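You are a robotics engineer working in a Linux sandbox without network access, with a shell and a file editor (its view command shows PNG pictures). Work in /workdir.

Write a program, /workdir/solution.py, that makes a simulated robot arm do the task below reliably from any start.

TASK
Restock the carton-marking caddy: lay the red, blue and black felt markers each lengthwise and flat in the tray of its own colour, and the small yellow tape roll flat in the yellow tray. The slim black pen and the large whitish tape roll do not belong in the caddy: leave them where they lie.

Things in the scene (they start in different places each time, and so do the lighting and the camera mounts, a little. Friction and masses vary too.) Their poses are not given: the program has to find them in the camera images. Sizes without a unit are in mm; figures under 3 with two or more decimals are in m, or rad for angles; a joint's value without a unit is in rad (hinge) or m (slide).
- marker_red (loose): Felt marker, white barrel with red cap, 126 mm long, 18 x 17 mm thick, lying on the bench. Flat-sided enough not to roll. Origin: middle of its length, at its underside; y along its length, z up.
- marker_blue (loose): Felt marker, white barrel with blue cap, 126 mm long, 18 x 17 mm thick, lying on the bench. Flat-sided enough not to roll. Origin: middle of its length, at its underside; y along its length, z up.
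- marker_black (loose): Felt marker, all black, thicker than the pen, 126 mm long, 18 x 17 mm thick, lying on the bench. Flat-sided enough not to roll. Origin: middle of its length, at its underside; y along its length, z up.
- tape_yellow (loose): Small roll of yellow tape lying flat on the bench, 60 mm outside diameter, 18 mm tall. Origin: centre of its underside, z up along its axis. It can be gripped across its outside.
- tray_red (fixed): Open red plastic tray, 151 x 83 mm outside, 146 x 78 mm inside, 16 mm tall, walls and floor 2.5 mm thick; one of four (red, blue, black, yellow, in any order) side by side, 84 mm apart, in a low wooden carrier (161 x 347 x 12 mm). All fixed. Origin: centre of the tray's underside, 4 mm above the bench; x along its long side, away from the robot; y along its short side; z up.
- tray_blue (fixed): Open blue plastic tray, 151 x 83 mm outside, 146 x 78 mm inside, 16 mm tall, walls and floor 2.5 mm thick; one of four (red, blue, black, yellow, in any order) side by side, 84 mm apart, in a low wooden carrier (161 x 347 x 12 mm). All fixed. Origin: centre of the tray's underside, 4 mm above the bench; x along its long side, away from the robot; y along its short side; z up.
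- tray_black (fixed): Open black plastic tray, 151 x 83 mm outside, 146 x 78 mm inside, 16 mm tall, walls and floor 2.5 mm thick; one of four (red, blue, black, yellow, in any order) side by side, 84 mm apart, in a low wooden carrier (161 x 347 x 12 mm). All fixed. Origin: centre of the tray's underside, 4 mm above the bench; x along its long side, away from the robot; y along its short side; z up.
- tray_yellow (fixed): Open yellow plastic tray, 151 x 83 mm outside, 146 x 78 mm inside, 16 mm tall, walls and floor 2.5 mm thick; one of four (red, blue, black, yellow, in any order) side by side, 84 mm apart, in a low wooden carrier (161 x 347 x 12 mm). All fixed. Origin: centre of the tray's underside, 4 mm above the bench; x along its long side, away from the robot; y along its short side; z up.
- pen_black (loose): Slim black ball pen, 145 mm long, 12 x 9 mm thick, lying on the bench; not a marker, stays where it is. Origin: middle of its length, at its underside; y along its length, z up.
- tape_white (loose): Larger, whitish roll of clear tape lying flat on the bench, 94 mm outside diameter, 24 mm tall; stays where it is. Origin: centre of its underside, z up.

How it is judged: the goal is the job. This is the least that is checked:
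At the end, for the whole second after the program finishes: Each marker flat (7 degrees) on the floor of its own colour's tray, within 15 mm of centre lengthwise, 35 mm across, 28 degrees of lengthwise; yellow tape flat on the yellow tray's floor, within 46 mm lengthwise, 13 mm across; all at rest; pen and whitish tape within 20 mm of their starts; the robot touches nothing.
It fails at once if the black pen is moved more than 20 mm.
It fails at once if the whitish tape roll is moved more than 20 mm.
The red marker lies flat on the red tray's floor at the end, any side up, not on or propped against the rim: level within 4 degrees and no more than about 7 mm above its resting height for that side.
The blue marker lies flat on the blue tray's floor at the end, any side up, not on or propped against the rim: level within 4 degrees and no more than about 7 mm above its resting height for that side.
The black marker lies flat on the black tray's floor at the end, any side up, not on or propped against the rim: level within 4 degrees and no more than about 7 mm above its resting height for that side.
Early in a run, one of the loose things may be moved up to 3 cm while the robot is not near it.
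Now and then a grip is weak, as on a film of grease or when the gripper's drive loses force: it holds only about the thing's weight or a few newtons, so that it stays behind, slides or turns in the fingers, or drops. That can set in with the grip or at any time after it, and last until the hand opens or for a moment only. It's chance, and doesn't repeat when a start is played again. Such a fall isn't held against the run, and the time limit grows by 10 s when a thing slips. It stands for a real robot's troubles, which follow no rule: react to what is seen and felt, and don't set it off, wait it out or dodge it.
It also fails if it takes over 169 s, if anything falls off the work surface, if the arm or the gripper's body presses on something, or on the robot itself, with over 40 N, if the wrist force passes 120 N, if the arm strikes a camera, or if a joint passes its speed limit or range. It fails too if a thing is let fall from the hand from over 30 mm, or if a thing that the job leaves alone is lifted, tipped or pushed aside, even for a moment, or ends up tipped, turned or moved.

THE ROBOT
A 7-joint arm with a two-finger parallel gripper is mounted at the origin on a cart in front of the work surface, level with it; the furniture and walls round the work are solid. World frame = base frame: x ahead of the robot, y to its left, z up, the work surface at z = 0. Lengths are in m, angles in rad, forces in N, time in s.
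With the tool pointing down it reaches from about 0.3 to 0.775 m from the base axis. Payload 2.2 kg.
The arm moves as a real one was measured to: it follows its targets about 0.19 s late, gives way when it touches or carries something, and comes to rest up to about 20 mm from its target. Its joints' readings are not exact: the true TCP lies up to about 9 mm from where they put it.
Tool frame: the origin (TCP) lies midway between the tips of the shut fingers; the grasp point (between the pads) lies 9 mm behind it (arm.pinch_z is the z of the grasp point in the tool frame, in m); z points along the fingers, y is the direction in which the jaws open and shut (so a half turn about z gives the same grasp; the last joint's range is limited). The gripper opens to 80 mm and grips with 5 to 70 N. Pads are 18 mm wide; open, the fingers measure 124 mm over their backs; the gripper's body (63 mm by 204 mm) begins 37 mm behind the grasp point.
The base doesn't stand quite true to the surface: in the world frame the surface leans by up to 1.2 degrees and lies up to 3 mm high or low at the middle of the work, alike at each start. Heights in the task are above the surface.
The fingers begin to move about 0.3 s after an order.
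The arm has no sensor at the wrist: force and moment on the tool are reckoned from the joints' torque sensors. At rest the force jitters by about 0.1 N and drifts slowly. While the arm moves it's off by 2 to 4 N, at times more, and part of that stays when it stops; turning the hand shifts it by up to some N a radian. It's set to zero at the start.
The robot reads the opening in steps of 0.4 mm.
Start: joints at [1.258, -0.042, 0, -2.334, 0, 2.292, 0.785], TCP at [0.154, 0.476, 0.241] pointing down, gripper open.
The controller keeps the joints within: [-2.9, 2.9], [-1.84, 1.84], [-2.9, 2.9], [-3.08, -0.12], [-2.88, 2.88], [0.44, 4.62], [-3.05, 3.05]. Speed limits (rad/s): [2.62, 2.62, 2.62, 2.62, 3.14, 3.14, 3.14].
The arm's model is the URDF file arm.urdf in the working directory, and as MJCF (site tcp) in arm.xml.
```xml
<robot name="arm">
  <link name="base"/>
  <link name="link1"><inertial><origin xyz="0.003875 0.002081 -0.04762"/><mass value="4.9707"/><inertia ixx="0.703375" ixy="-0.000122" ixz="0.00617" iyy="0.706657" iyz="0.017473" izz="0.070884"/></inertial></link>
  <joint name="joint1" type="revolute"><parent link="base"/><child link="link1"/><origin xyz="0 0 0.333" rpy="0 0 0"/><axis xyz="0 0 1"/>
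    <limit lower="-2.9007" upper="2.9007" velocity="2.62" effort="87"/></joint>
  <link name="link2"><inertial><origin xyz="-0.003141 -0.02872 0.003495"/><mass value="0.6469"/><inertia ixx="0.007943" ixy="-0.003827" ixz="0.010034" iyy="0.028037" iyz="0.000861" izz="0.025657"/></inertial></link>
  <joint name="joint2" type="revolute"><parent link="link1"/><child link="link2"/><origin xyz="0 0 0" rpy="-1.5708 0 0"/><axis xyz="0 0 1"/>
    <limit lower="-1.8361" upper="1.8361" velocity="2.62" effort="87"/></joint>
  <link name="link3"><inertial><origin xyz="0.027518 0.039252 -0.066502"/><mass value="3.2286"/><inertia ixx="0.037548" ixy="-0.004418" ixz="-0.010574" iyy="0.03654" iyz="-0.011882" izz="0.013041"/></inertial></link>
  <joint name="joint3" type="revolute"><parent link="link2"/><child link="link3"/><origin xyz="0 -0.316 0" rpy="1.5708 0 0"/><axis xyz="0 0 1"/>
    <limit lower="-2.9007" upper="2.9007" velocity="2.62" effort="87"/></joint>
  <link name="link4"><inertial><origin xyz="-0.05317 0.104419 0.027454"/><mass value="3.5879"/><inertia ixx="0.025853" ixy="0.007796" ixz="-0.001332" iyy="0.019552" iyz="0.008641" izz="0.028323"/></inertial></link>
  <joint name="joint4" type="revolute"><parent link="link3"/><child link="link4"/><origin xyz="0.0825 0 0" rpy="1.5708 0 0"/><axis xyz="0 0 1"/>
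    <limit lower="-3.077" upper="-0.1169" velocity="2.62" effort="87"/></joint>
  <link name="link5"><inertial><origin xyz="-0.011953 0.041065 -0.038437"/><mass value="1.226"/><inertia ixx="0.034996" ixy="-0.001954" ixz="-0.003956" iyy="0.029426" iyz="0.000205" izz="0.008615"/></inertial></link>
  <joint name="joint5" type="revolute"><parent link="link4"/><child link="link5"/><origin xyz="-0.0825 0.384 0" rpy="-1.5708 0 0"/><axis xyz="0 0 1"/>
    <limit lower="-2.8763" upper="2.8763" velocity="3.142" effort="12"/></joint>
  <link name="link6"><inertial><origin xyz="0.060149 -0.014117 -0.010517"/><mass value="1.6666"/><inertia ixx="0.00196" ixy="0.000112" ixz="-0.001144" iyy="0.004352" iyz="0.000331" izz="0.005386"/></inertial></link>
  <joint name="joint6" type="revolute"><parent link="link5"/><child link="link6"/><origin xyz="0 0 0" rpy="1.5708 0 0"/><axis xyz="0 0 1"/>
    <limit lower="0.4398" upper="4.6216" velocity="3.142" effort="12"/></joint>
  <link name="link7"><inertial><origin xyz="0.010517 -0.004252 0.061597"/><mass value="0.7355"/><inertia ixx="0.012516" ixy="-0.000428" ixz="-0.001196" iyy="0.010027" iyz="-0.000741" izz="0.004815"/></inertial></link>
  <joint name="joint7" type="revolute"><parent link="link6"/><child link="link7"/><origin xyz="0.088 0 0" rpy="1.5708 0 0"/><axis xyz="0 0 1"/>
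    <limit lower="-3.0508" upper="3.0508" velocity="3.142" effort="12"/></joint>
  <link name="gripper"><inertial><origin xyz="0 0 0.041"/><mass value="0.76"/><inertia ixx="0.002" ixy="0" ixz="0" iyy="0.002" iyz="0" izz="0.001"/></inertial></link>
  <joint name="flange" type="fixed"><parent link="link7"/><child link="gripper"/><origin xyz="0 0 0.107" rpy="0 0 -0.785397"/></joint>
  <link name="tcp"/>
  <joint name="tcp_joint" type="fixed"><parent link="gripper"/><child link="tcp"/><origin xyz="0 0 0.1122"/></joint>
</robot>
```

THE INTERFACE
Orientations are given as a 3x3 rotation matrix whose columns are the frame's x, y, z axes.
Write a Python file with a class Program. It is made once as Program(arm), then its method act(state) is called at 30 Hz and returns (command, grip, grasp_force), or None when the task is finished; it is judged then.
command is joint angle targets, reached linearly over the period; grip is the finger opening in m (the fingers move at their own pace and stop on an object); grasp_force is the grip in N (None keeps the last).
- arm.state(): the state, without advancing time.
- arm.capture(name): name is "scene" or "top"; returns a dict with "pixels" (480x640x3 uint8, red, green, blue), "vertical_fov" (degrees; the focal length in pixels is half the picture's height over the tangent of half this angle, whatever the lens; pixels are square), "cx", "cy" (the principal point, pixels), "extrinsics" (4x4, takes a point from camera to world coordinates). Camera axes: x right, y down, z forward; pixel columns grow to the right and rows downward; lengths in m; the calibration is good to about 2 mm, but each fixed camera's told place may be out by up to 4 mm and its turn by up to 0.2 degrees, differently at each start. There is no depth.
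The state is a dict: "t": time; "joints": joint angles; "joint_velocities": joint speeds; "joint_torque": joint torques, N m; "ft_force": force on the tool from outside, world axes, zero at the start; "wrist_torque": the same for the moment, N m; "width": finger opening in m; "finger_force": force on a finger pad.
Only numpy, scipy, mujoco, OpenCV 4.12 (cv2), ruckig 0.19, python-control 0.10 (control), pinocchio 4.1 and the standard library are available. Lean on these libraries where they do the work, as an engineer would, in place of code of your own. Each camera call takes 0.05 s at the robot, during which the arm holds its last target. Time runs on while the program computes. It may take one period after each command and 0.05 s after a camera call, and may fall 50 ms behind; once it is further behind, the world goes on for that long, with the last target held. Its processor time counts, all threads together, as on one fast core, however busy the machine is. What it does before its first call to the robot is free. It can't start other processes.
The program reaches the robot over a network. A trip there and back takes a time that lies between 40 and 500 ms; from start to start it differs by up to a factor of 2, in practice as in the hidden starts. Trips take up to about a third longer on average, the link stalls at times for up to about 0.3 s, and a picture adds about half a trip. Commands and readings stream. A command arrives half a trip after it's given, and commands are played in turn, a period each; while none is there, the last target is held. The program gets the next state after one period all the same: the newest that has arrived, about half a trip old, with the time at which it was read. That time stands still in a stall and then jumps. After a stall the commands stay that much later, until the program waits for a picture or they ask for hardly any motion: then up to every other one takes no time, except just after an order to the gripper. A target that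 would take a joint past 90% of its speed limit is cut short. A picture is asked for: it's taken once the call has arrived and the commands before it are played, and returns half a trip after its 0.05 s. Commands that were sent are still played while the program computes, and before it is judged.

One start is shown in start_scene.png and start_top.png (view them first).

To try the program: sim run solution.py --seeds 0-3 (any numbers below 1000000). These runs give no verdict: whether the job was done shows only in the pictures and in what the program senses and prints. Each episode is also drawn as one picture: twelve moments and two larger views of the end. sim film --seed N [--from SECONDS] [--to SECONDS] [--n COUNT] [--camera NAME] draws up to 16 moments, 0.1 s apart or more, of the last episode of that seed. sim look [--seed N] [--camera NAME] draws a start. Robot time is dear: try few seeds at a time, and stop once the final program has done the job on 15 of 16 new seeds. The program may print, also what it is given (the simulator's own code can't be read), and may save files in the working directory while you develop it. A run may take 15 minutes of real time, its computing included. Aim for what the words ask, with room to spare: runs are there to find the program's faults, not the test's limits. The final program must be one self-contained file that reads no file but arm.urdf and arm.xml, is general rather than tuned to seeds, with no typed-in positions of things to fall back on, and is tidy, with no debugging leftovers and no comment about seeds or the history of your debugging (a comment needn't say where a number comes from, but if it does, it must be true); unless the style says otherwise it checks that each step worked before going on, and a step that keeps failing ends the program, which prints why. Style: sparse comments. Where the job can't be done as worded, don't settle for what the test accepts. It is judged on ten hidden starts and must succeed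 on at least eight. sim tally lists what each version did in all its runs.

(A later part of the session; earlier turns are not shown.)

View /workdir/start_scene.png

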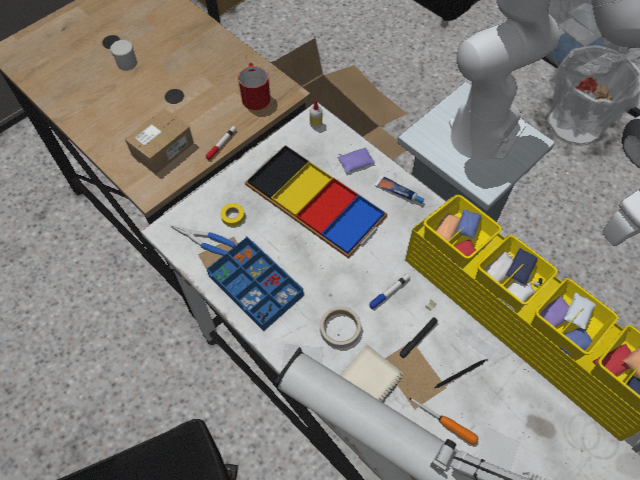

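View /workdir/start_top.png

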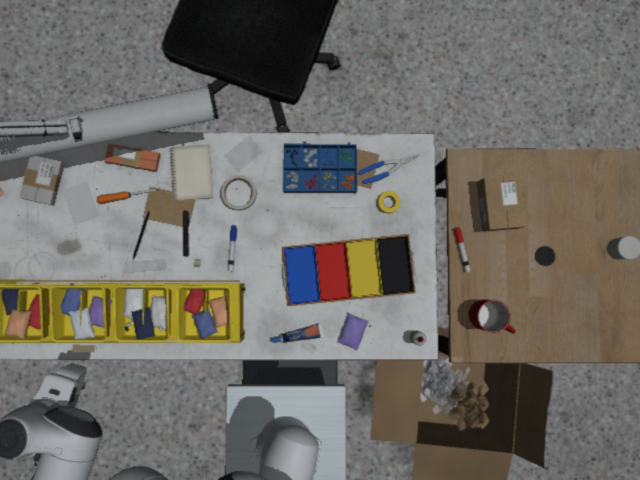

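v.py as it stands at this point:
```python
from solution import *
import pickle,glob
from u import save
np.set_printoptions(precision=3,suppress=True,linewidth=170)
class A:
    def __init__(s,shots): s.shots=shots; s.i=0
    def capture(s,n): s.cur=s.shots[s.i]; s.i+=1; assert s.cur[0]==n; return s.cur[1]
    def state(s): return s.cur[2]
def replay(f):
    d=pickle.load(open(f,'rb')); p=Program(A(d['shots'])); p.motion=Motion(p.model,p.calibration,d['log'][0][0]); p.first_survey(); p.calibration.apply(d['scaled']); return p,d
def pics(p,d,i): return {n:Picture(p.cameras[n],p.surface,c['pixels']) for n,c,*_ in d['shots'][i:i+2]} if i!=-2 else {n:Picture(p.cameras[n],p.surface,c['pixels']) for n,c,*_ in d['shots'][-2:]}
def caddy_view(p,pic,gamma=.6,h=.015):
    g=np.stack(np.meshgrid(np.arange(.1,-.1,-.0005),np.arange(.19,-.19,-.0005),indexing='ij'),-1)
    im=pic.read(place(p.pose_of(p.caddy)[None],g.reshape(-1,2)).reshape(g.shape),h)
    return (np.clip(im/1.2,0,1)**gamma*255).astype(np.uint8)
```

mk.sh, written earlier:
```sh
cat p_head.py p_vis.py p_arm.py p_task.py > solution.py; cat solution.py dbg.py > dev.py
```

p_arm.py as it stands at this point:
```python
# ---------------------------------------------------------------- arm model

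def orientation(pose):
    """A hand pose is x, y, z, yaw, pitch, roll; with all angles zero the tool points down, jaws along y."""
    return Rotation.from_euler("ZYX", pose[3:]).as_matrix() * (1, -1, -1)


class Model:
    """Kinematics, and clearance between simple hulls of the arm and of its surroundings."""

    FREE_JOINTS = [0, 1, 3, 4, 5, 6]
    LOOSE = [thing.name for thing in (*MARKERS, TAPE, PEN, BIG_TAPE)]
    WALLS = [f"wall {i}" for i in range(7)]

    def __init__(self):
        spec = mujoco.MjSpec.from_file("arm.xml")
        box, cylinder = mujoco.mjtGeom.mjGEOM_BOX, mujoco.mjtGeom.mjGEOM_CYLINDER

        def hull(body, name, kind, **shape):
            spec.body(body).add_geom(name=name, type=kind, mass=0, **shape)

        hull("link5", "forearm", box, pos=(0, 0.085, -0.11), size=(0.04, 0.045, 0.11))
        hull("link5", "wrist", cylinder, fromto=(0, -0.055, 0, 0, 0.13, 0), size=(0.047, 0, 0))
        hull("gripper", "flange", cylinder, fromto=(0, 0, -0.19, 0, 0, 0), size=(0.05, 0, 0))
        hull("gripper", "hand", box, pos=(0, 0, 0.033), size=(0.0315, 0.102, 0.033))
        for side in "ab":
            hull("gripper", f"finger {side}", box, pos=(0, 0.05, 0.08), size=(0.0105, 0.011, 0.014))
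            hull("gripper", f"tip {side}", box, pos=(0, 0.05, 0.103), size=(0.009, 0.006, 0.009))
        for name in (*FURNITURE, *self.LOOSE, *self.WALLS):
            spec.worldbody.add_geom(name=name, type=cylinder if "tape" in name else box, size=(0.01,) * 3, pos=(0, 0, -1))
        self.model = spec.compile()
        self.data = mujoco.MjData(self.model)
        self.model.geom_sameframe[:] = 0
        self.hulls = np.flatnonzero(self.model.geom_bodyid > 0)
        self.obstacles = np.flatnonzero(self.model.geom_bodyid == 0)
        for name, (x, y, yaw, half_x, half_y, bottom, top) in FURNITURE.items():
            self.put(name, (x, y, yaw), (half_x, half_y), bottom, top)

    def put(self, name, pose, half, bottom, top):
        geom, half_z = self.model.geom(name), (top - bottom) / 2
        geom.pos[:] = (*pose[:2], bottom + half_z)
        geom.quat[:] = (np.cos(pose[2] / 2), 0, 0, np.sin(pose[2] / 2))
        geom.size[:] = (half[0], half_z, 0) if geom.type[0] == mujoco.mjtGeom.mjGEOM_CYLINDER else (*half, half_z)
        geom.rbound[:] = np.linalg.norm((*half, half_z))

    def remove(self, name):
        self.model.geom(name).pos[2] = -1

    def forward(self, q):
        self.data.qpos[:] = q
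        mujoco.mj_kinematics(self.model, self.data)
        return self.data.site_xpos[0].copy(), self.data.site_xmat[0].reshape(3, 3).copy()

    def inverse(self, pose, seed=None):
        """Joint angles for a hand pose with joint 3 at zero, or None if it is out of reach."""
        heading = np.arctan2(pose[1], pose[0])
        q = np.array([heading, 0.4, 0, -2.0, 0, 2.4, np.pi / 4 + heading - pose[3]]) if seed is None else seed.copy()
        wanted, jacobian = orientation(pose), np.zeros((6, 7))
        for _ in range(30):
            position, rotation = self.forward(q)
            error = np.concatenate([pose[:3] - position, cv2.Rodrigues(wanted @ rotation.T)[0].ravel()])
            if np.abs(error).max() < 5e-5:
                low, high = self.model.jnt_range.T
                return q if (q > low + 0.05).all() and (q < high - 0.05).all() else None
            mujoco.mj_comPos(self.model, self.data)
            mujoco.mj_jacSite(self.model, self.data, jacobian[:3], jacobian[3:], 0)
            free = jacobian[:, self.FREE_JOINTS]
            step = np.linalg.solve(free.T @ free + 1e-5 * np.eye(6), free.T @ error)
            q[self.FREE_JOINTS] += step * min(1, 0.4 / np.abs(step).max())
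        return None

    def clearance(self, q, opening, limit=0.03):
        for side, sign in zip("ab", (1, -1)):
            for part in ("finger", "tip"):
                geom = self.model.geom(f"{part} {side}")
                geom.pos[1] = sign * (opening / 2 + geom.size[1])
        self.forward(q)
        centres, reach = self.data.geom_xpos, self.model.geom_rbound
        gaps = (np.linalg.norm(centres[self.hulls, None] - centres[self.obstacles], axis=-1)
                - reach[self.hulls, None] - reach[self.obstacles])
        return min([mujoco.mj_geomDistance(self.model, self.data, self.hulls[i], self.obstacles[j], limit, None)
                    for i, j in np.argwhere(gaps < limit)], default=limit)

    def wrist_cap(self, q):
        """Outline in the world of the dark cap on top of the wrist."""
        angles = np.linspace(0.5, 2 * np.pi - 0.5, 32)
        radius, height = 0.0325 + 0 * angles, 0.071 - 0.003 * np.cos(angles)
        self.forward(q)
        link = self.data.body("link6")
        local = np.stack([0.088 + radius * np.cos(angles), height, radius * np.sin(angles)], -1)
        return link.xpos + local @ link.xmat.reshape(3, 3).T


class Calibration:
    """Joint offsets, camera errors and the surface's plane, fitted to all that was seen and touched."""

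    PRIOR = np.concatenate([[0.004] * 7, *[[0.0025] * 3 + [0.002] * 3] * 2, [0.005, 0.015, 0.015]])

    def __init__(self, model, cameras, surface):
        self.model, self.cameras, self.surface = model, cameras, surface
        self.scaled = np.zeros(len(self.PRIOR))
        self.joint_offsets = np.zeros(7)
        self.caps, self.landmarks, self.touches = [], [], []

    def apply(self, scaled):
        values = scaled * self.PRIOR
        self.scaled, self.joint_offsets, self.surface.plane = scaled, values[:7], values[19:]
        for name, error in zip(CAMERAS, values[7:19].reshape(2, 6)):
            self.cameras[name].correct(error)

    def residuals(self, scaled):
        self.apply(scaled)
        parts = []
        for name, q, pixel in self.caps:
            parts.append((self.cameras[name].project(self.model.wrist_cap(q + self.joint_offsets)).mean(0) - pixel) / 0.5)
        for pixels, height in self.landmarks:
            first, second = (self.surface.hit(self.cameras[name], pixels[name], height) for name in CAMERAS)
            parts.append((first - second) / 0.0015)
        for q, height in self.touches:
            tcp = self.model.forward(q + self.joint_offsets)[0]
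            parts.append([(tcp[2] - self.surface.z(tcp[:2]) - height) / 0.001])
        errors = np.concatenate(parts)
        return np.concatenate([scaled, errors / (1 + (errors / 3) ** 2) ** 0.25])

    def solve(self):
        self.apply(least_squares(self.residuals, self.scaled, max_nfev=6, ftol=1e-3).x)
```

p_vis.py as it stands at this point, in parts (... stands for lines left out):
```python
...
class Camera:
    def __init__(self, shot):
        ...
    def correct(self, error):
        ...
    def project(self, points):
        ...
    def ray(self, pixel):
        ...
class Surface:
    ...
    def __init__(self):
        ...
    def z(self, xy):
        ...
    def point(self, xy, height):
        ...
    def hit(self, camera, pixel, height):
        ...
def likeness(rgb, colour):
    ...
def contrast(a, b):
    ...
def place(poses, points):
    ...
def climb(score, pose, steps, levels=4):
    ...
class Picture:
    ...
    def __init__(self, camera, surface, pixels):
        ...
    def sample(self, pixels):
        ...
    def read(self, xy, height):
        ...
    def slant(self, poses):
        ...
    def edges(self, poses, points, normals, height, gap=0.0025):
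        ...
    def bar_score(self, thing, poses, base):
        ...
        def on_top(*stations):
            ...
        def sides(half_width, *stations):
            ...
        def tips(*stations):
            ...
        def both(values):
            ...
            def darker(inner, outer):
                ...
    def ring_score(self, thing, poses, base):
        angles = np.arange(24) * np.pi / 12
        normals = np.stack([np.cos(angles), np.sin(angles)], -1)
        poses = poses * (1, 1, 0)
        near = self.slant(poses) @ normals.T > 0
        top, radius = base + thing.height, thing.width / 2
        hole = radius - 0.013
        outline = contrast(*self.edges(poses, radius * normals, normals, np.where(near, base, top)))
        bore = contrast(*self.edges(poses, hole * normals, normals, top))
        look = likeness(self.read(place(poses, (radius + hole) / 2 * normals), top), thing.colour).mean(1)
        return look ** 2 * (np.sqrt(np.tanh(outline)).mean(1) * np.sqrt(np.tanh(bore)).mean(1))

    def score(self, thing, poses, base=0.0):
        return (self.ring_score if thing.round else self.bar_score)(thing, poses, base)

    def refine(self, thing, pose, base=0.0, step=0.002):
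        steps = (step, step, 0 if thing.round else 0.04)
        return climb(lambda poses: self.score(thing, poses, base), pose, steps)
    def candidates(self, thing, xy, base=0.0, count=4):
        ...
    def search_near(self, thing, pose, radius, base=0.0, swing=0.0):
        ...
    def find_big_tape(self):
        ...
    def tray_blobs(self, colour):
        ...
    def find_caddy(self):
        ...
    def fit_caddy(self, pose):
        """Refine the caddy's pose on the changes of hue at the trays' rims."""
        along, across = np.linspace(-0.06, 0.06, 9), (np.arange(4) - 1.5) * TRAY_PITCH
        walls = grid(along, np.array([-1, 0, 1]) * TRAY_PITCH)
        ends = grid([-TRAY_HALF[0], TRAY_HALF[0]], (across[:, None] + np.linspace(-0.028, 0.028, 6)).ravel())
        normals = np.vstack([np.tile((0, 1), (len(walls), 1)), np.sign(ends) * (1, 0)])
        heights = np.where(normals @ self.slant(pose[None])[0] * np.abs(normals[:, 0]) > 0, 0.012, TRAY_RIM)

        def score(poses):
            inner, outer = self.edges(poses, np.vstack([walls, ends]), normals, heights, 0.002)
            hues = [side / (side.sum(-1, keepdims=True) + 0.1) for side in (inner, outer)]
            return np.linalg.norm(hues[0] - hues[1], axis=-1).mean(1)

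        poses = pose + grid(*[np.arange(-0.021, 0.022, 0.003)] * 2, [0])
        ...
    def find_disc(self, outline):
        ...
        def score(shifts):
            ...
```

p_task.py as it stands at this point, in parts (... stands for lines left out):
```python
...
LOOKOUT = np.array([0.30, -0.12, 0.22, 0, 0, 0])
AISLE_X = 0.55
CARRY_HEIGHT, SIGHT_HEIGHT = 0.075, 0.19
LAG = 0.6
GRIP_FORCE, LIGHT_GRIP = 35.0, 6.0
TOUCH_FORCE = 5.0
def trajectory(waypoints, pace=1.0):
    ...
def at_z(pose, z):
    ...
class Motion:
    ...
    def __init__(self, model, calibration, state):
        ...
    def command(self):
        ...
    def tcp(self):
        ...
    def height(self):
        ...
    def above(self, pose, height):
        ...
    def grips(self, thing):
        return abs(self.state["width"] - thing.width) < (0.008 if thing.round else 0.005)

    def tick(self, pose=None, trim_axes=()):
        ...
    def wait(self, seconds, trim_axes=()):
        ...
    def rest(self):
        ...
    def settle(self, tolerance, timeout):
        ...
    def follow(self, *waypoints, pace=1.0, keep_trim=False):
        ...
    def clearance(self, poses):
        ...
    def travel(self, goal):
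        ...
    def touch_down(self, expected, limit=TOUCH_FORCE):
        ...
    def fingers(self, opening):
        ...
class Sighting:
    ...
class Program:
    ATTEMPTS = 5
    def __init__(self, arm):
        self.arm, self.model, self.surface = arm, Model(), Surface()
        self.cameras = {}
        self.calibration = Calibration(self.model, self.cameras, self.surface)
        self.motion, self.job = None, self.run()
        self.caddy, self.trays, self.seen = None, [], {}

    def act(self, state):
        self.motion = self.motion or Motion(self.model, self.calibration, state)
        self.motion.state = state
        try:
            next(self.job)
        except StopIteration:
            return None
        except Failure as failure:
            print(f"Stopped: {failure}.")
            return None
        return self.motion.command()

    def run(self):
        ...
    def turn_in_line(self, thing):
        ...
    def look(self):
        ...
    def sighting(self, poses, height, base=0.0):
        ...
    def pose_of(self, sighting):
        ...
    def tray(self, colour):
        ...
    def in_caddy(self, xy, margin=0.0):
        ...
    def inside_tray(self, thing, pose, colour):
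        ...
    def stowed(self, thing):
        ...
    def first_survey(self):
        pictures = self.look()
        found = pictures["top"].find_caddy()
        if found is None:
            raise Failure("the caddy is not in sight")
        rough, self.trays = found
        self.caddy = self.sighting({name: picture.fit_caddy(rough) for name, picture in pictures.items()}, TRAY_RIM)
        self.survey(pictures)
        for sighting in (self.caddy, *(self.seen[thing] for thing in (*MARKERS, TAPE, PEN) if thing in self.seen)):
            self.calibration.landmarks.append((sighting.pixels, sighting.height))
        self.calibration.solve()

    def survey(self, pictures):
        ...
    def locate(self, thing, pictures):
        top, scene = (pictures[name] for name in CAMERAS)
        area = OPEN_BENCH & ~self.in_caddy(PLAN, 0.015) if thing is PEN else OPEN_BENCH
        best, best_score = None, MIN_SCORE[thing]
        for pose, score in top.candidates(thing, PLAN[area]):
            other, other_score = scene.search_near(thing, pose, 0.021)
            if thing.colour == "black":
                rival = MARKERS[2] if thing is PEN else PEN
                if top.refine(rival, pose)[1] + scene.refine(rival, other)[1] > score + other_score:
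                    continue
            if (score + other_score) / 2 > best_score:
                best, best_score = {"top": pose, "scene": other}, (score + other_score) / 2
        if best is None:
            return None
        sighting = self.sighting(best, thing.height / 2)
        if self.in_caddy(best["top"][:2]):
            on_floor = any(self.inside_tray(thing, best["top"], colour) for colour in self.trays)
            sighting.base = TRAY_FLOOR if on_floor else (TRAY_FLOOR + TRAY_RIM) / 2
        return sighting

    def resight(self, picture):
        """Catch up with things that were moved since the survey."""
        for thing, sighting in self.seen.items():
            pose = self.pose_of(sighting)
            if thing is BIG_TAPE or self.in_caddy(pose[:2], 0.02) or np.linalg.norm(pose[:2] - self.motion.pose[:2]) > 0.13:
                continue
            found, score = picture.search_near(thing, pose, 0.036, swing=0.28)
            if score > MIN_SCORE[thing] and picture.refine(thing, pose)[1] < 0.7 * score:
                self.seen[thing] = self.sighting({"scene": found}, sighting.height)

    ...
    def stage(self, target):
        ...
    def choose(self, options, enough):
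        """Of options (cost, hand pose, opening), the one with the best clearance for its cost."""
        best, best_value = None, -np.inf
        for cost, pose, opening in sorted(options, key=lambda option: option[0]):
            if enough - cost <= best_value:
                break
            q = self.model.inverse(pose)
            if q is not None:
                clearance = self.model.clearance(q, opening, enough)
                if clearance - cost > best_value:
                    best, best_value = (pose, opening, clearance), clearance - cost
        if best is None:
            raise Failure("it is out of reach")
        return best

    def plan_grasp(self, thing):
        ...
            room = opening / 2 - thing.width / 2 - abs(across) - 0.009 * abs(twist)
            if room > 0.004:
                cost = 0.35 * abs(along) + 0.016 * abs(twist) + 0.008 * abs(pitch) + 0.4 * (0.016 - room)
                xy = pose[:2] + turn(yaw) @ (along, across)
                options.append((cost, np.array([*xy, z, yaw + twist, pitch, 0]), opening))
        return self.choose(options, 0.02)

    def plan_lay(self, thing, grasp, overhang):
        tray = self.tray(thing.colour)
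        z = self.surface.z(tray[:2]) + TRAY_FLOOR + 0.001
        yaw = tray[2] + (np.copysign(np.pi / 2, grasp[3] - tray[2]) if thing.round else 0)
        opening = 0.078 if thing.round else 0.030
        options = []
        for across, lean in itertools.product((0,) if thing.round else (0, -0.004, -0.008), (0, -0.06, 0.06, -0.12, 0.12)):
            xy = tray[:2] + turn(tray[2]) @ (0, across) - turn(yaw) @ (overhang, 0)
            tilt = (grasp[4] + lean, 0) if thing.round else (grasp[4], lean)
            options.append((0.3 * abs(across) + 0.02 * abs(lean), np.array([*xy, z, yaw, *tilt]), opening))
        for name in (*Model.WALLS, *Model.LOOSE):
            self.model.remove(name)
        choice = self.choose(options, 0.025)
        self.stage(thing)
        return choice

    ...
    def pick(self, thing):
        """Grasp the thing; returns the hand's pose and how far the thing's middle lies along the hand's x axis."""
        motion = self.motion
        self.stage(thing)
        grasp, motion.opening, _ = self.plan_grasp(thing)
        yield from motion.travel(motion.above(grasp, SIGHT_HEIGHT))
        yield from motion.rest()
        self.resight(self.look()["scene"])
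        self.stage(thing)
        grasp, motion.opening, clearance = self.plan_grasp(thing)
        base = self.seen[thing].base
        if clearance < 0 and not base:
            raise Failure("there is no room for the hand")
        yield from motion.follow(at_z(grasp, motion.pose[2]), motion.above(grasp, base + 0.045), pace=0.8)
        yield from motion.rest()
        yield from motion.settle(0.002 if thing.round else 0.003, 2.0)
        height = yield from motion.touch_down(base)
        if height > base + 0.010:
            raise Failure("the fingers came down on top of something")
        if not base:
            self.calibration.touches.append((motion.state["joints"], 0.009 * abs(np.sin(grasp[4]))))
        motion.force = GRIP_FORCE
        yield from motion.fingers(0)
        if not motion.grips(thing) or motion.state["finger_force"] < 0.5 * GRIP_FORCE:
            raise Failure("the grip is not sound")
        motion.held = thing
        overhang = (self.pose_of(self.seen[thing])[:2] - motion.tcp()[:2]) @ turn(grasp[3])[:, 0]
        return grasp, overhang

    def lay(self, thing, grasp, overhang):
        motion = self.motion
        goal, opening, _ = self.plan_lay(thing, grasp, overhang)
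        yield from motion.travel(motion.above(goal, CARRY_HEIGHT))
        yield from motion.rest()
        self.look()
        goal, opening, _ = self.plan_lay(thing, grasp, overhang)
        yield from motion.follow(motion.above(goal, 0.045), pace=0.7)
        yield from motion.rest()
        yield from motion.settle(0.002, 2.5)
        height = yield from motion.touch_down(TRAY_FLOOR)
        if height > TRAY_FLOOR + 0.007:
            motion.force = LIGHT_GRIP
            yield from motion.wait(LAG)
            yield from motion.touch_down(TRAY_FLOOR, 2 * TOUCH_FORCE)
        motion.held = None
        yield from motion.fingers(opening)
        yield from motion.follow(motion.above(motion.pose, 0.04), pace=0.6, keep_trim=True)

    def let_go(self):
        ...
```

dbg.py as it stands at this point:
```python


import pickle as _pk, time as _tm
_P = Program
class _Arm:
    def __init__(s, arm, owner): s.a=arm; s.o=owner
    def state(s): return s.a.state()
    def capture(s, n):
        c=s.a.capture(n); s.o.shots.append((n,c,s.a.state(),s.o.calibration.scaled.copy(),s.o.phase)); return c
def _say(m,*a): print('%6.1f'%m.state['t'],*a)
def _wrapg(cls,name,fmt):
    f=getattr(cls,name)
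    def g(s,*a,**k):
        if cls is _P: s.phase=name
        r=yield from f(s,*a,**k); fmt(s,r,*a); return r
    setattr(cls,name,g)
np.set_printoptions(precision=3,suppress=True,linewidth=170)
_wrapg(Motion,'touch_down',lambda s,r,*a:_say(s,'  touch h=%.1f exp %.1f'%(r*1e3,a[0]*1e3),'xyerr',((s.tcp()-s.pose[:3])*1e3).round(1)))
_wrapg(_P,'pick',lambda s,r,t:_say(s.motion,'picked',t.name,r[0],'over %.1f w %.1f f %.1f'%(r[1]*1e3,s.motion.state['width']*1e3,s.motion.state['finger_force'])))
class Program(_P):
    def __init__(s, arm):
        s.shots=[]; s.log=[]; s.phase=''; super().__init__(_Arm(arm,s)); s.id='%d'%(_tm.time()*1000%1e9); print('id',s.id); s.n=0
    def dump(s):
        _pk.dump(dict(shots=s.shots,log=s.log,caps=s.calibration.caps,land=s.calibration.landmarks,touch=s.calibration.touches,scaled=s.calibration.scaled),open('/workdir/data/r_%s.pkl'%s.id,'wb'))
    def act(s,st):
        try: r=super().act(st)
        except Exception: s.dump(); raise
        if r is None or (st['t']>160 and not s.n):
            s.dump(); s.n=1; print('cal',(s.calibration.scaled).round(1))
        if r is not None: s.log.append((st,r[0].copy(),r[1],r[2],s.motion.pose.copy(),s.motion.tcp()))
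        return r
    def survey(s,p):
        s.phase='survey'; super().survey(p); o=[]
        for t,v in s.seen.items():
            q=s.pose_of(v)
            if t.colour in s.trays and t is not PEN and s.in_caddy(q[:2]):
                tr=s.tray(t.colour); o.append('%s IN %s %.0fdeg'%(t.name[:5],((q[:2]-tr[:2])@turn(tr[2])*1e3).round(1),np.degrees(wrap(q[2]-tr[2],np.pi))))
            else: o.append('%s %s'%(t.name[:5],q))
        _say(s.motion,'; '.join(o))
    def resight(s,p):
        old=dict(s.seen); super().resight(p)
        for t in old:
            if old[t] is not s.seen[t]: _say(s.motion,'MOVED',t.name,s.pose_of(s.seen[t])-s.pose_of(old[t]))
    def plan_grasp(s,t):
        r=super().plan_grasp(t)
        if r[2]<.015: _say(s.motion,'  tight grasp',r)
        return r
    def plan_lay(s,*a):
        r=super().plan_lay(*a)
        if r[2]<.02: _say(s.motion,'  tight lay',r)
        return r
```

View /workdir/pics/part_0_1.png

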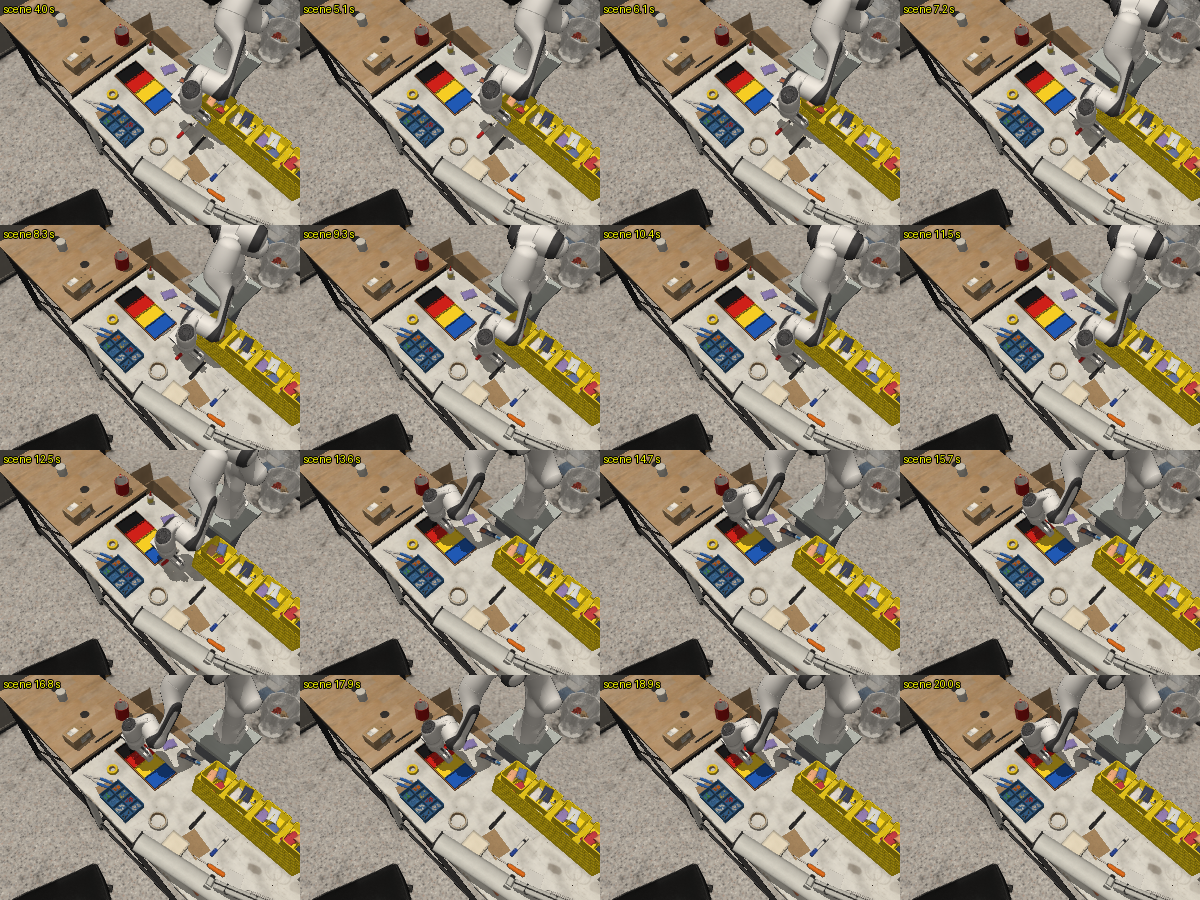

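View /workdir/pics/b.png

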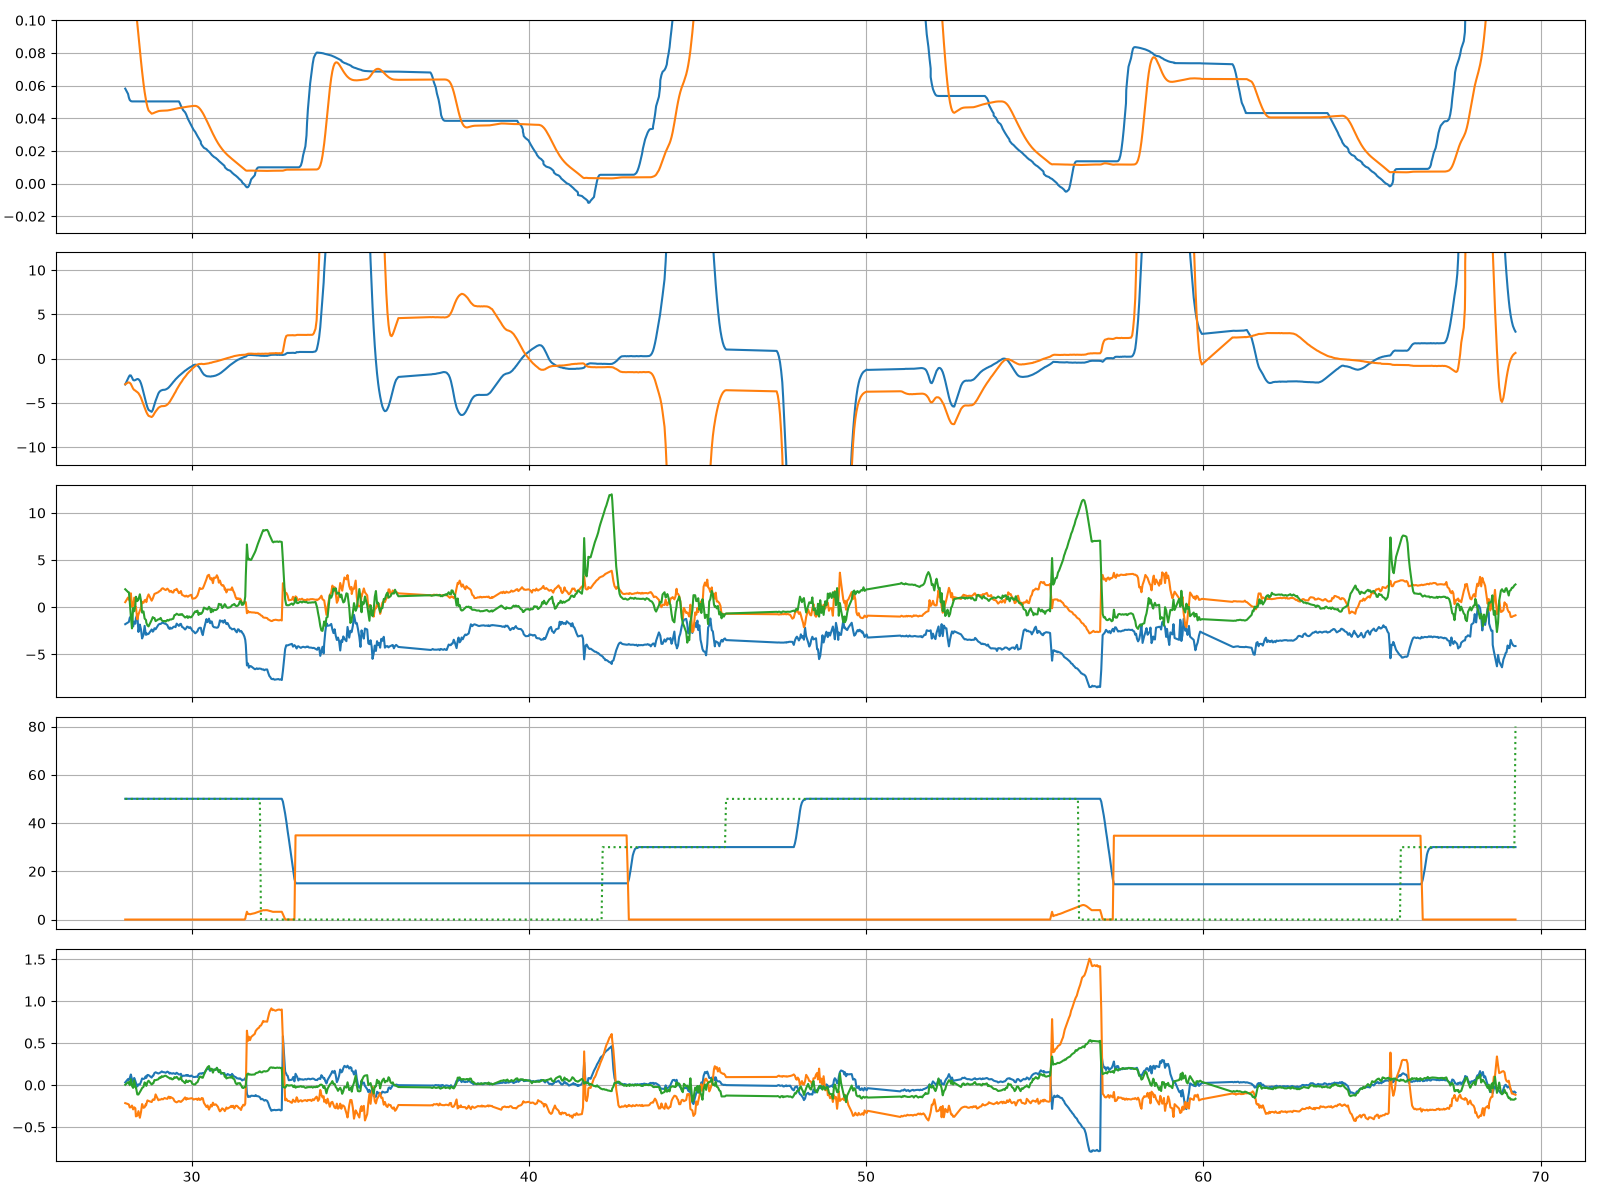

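```bash
cd /workdir; cat > capfit.py <<'E'
from v import *
import sys
from scipy.sparse import lil_matrix
ang=np.linspace(0.5,2*np.pi-0.5,32)
def shape(s):
    r=s[0]+s[1]*np.cos(ang)+s[2]*np.cos(2*ang); h=s[3]+s[4]*np.cos(ang)+s[5]*np.cos(2*ang)
    return np.stack([.088+r*np.cos(ang),h,r*np.sin(ang)],-1)
runs=[]
for f in sorted(glob.glob('data/r_*'))[:int(sys.argv[1])]:
    p,d=replay(f); obs=[]
    for n,c,st,*_ in d['shots']:
        pic=Picture(p.cameras[n],p.surface,c['pixels']); q=st['joints']; o=p.model.wrist_cap(q+p.calibration.joint_offsets); px=pic.camera.project(o)
        m=px.mean(0)
        if m.min()<30 or m[0]>610 or m[1]>450: continue
        sh,ql=pic.find_disc(o)
        if ql<.5: print('low',n,ql,m,sh); continue
        nr=px-m; nr/=np.linalg.norm(nr,axis=1,keepdims=True); u=np.arange(-3,3.01,.1)
        pr=pic.sample(px[:,None]+sh+u[None,:,None]*nr[:,None]).max(-1); g=pr[:,14:]-pr[:,:-14]; k=g.argmax(1); ok=g.max(1)>.15
        obs.append((n,q,px+sh+u[k+7][:,None]*nr,nr,ok,ql))
    print(f,len(obs),np.array([o[5] for o in obs]).round(2).min())
    p.calibration.caps=[];p.calibration.landmarks=d['land'];p.calibration.touches=d['touch']; runs.append((p,obs,d['scaled']))
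def res1(s,run,x):
    p,obs,_=run; L=shape(s*1e-3); r=[p.calibration.residuals(x)]
    for n,q,e,nr,ok,_ in obs:
        p.model.forward(q+p.calibration.joint_offsets); b=p.model.data.body('link6'); px=p.cameras[n].project(b.xpos+L@b.xmat.reshape(3,3).T)
        z=((px-e)*nr).sum(1)[ok]/.4; r.append(z/(1+(z/1.5)**2)**.25*.35)
    return np.concatenate(r)
N=len(runs); x0=np.r_[32.5,0,0,71,-3,0,np.concatenate([r[2] for r in runs])]
sz=[len(res1(x0[:6],r,r[2])) for r in runs]; S=lil_matrix((sum(sz),len(x0))); S[:,:6]=1
for i in range(N): S[sum(sz[:i]):sum(sz[:i+1]),6+22*i:28+22*i]=1
F=lambda x:np.concatenate([res1(x[:6],r,x[6+22*i:28+22*i]) for i,r in enumerate(runs)])
from scipy.optimize._numdiff import approx_derivative
o=least_squares(F,x0,jac=lambda x:approx_derivative(F,x,method='2-point',sparsity=S).toarray(),max_nfev=25)
print(o.x[:6],np.sqrt(np.diag(np.linalg.inv(o.jac.T@o.jac)))[:6],o.cost,np.std(o.fun));X=o.x[6:].reshape(N,22);print(X.round(1));print(X.mean(0).round(1));print(X.std(0).round(1))
for i,r in enumerate(runs):
    r[0].calibration.apply(X[i]); m=r[0].model; c=r[0].calibration
    print(r[0].surface.plane*1e3,[((m.forward(q+c.joint_offsets)[0]-m.forward(q)[0])*1e3).round(1) for q,h in c.touches],(c.residuals(X[i])[22:]).round(1))
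E
python3 capfit.py 9 | sed 's/array//g'
```

```text
data/r_214316135.pkl 20 0.62
data/r_214316194.pkl 20 0.64
data/r_214316264.pkl 19 0.53
[33.524 -0.932  0.17  72.918 -7.287 -0.044] [0.085 0.578 0.109 0.696 0.409 0.456] 64.49087843115676 0.2597519853197133
[[ 0.1  1.2  1.  -1.2 -0.1 -0.1  0.   0.3 -0.9 -0.  -0.7 -0.3  0.3 -0.7  0.3  0.9 -1.   0.9 -0.6 -0.3  0.4  1.2]
 [ 0.2  0.8  0.8 -0.8 -0.3 -0.1  0.  -0.9  0.  -0.5 -0.4  0.6  0.6  0.2 -0.9  1.6 -1.3  0.8  0.1 -0.2  1.1  1.4]
 [-0.3  0.7  0.8 -0.9 -0.3  0.1  0.  -1.2 -0.7  0.   0.2  0.4  0.3  0.8 -0.5 -0.5 -1.1 -0.6  0.8 -0.1  1.1  1.3]]
[ 0.   0.9  0.8 -0.9 -0.2 -0.1  0.  -0.6 -0.5 -0.2 -0.3  0.3  0.4  0.1 -0.4  0.7 -1.1  0.4  0.1 -0.2  0.9  1.3]
[0.2 0.2 0.1 0.2 0.1 0.1 0.  0.6 0.4 0.2 0.4 0.4 0.1 0.6 0.5 0.9 0.2 0.7 0.6 0.1 0.3 0.1]
[-1.419  6.179 18.554] [([-4.7,  1.4, -3.8]), ([-4.8,  0.9, -4.2]), ([-4.6,  0.3, -5. ]), ([-2.4,  4.2, -5.2])] [ 0.2  0.1  0.7 -0.2  0.  -0.4  0.1 -0.2 -0.3  0.1 -1.  -0.1 -0.3 -0.2  0.3  0.3]
[-0.808 16.313 20.787] [([-3.4,  1.6, -2.7]), ([-3.5,  1.2, -3. ]), ([-3.6,  0.8, -3.2]), ([-3. ,  2.3, -3.4])] [-0.6  0.2  0.5 -0.1  0.3  1.1  0.   0.4 -0.4 -0.3 -0.5 -0.1 -0.1 -0.6 -0.1  0.7]
[-0.485 15.804 19.976] [([-2.9,  0.4, -2.5]), ([-2.6, -0.4, -3. ]), ([-1. ,  2.5, -3.3]), ([-2.6,  0.8, -3.1])] [ 0.2 -0.  -0.3  0.2  0.8 -0.8  0.4  0.1 -0.5 -0.5 -1.9 -0.5 -0.5  0.3 -0.1  0.9]
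```

```bash
cd /workdir; cat > ed.py <<'E'
def rep(f,a,b):
    s=open(f).read(); assert s.count(a)==1,(f,a,s.count(a)); open(f,'w').write(s.replace(a,b))
def between(f,a,b,new):
    s=open(f).read(); i=s.index(a); j=s.index(b,i); open(f,'w').write(s[:i]+new+s[j:])
E
python3 - <<'E'
from ed import *
rep('p_arm.py','0.0325 + 0 * angles, 0.071 - 0.003 * np.cos(angles)','0.0335 - 0.0009 * np.cos(angles), 0.0729 - 0.0073 * np.cos(angles)')
between('p_vis.py','        hole = radius - 0.013','    def score(','''        outline = contrast(*self.edges(poses, radius * normals, normals, np.where(near, base, top)))
        bore = contrast(*self.edges(poses, 0.017 * normals, normals, top))
        face, core = (self.read(place(poses, r * normals), top) for r in (0.0235, 0.0163))
        pale_core = np.tanh((core[..., 2] / (core[..., 0] + 0.02) - face[..., 2] / (face[..., 0] + 0.02)) / 0.08)
        look = likeness(face, thing.colour).mean(1)
        return look ** 2 * pale_core.mean(1).clip(0) * (0.5 + 0.4 * np.tanh(outline).mean(1) + 0.2 * np.tanh(bore).mean(1))

''')
open('p_vis.py','a').write('''class Change(Picture):
    """A picture set against one of the empty caddy: there the black marker shows even in the black tray."""

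    def __init__(self, picture, empty):
        self.camera, self.surface = picture.camera, picture.surface
        now, before = (source.image.max(-1) for source in (picture, empty))
        change = np.log((picture.image.mean(-1) + 0.02) / (empty.image.mean(-1) + 0.02))
        self.image = np.dstack([change, likeness(empty.image, "black"), np.log((before + 0.02) / (now + 0.02))])

    def score(self, thing, poses, base=0.0):
        stations = np.arange(-0.0705, 0.071, 0.003)
        weights = np.select([np.abs(stations) > thing.length / 2, np.abs(stations) > 0.054], [-2, 2], 1)
        samples = self.read(place(poses, grid(stations, [-0.0075, 0, 0.0075])), base + 0.7 * thing.height)
        change, on_black, darkening = np.moveaxis(samples.reshape(len(poses), -1, 3, 3), -1, 0)
        sheen = np.tanh((change[..., 1] - change[..., ::2].mean(-1)) / 0.2)
        covered = np.tanh(darkening[..., 1].clip(0) / 0.5) * np.tanh(darkening[..., ::2].min(-1).clip(0) / 0.15)
        evidence = on_black[..., 1] * sheen + (1 - on_black[..., 1]) * 0.7 * covered
        return evidence @ weights / weights.clip(0).sum()


''')
between('p_task.py','        if best is None:\n            return None\n        sighting','        sighting = self.sighting(best','''        if thing is MARKERS[2] and (best is None or self.in_caddy(best["top"][:2])):
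            best = self.locate_black_on_black(pictures) or best
        if best is None:
            return None
''')
rep('p_task.py','    def resight(','''    def locate_black_on_black(self, pictures):
        marker, shifts = MARKERS[2], np.arange(-0.048, 0.049, 0.004)
        top, scene = (Change(pictures[name], self.empty[name]) for name in CAMERAS)
        poses = self.tray("black") + grid(shifts[::3], shifts, np.arange(-np.pi / 2, np.pi / 2, np.pi / 40))
        pose, score = top.search_near(marker, poses[top.score(marker, poses).argmax()], 0.012, TRAY_FLOOR, 0.07)
        other, other_score = scene.search_near(marker, pose, 0.006, TRAY_FLOOR)
        if (score + other_score) / 2 < 0.25:
            return None
        return {name: np.append(self.surface.hit(view.camera, view.camera.project(self.surface.point(p[:2], TRAY_FLOOR + .0085)), .0085), p[2])
                for name, view, p in (("top", top, pose), ("scene", scene, other))}

    def resight(''')
# simpler: keep base 0 everywhere, as the other matches do
between('p_task.py','        pose, score = top.search_near(marker','    def resight(','''        pose, score = top.search_near(marker, poses[top.score(marker, poses).argmax()], 0.012, swing=0.07)
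        other, other_score = scene.search_near(marker, pose, 0.009)
        return {"top": pose, "scene": other} if (score + other_score) / 2 > 0.25 else None

''')
rep('p_task.py','''        pictures = self.look()
        found =''','''        self.empty = pictures = self.look()
        found =''')
rep('p_task.py','self.caddy, self.trays, self.seen = None, [], {}','self.caddy, self.trays, self.empty, self.seen = None, [], {}, {}')
rep('p_task.py','''            if score > MIN_SCORE[thing] and picture.refine(thing, pose)[1] < 0.7 * score:''','''            if score > MIN_SCORE[thing] and np.linalg.norm(found[:2] - pose[:2]) > 0.004:''')
between('p_task.py','        overhang = (self.pose_of(','        motion = self.motion\n        goal','''        return grasp, motion.state["joints"]

    def lay(self, thing, grasp, grasp_joints):
''')
s=open('p_task.py').read()
s=s.replace('self.plan_lay(thing, grasp, overhang)','self.plan_lay(thing, grasp, grasp_joints)').replace('''    def plan_lay(self, thing, grasp, overhang):
''','''    def plan_lay(self, thing, grasp, grasp_joints):
        gripped_at = self.model.forward(grasp_joints + self.calibration.joint_offsets)[0]
        overhang = (self.pose_of(self.seen[thing])[:2] - gripped_at[:2]) @ turn(grasp[3])[:, 0]
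''').replace("returns the hand's pose and how far the thing's middle lies along the hand's x axis.","returns the hand's pose and the joint readings at the grasp.")
s=s.replace("return abs(self.state[\"width\"] - thing.width) < (0.008 if thing.round else 0.005)","return -0.005 < self.state[\"width\"] - thing.width < 0.003")
open('p_task.py','w').write(s)
rep('dbg.py',"'over %.1f w %.1f f %.1f'%(r[1]*1e3,","'w %.1f f %.1f'%(")
rep('dbg.py',"        if r is not None: s.log","""        if s.motion.held and len(s.log)>1 and (abs(st['width']-s.log[-1][0]['width'])>.0005 or (st['finger_force']<25)!=(s.log[-1][0]['finger_force']<25)): _say(s.motion,'   held: w %.1f f %.1f'%(st['width']*1e3,st['finger_force']))
        if r is not None: s.log""")
E
sh mk.sh; cat > t2.py <<'E'
from v import *
import time,sys
for f in sorted(glob.glob('data/r_*'))[int(sys.argv[1]):]:
    p,d=replay(f); print(f)
    idx=[i for i in range(0,len(d['shots']),2) if i==0 or np.linalg.norm(p.model.forward(d['shots'][i][2]['joints'])[0]-LOOKOUT[:3])<.04]
    for i in idx:
        P=pics(p,d,i); t=time.time(); p.survey(P); t=time.time()-t; o=[]
        for th in (*MARKERS,TAPE,PEN):
            if th not in p.seen: o.append(th.name[:4]+' MISSING'); continue
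            s=p.seen[th]; sc=[];off=[]
            for c in CAMERAS:
                V=Change(P[c],p.empty[c]) if th is MARKERS[2] and s.base else P[c]
                q=np.append(p.surface.hit(p.cameras[c],s.pixels[c],s.height),s.yaw); sc.append(V.refine(th,q)[1])
                if s.base: tr=p.tray(th.colour); off.append(((p.surface.hit(p.cameras[c],s.pixels[c],s.height+s.base)-tr[:2])@turn(tr[2])*1e3).round(0))
            o.append('%s %s %s'%(th.name[:4],np.round(sc,2),' '.join(map(str,off))))
        print('  %.1f'%t,' | '.join(o))
    R=pics(p,d,2); top=Change(R['top'],p.empty['top'])
E
python3 t2.py 0
```

```text
data/r_214316135.pkl
  0.6 red  [0.69 0.85]  | blue [0.64 0.78]  | blac [0.32 0.54]  | yell [0.83 0.92]  | pen [0.28 0.3 ] 
  0.5 red  [0.87 0.88] [-7.  2.] [-8.  1.] | blue [0.64 0.78]  | blac [0.32 0.53]  | yell [0.83 0.92]  | pen [0.28 0.3 ] 
  0.8 red  [0.87 0.87] [-7.  2.] [-8.  1.] | blue [0.64 0.78]  | blac [0.93 0.87] [1. 2.] [-1.  1.] | yell [0.83 0.92]  | pen [0.28 0.29] 
  0.8 red  [0.87 0.86] [-7.  2.] [-8.  1.] | blue [0.78 0.85] [2. 0.] [ 1. -0.] | blac [0.95 0.9 ] [0. 3.] [-2.  1.] | yell [0.83 0.92]  | pen [0.29 0.29] 
  0.7 red  [0.87 0.88] [-7.  2.] [-8.  1.] | blue [0.78 0.82] [2. 1.] [ 1. -1.] | blac [0.9  0.92] [1. 2.] [-5.  1.] | yell [0.48 0.67] [-0.  0.] [-1.  1.] | pen [0.28 0.3 ] 
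data/r_214316194.pkl
  0.6 red  [0.66 0.81]  | blue [0.61 0.76]  | blac [0.4 0.5]  | yell [0.81 0.95]  | pen [0.25 0.32] 
  0.5 red  [0.66 0.81]  | blue [0.7  0.82] [3. 1.] [ 1. -0.] | blac [0.36 0.51]  | yell [0.81 0.95]  | pen [0.25 0.33] 
  0.8 red  [0.66 0.82]  | blue [0.7  0.81] [3. 1.] [ 2. -0.] | blac [0.95 0.98] [3. 1.] [3. 4.] | yell [0.81 0.95]  | pen [0.25 0.32] 
  0.7 red  [0.74 0.93] [3. 2.] [ 2. -0.] | blue [0.7 0.8] [3. 1.] [ 2. -0.] | blac [0.95 1.05] [3. 2.] [2. 2.] | yell [0.81 0.95]  | pen [0.24 0.32] 
  0.8 red  [0.75 0.93] [3. 2.] [2. 0.] | blue [0.7  0.82] [3. 1.] [ 2. -0.] | blac [0.97 1.  ] [3. 2.] [3. 2.] | yell [0.52 0.66] [-2.  2.] [-1.  4.] | pen [0.24 0.32] 
data/r_214316264.pkl
  0.6 red  [0.77 0.55]  | blue [0.63 0.45]  | blac [0.44 0.38]  | yell [0.82 0.84]  | pen [0.26 0.24] 
  0.5 red  [0.76 0.55]  | blue [0.74 0.55] [5. 2.] [5. 2.] | blac [0.44 0.38]  | yell [0.82 0.83]  | pen [0.26 0.24] 
  0.8 red  [0.75 0.55]  | blue [0.74 0.53] [5. 2.] [5. 2.] | blac [0.76 0.5 ] [1. 3.] [1. 2.] | yell [0.82 0.84]  | pen [0.26 0.24] 
  0.7 red  [0.8  0.66] [1. 4.] [1. 4.] | blue [0.74 0.53] [5. 2.] [5. 2.] | blac [0.77 0.46] [2. 3.] [0. 3.] | yell [0.82 0.84]  | pen [0.26 0.24] 
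  0.7 red  [0.8  0.66] [1. 4.] [1. 4.] | blue [0.74 0.54] [5. 3.] [5. 2.] | blac [0.79 0.51] [-0.  3.] [1. 2.] | yell [0.46 0.6 ] [-2.  1.] [-2.  1.] | pen [0.24 0.24]
```

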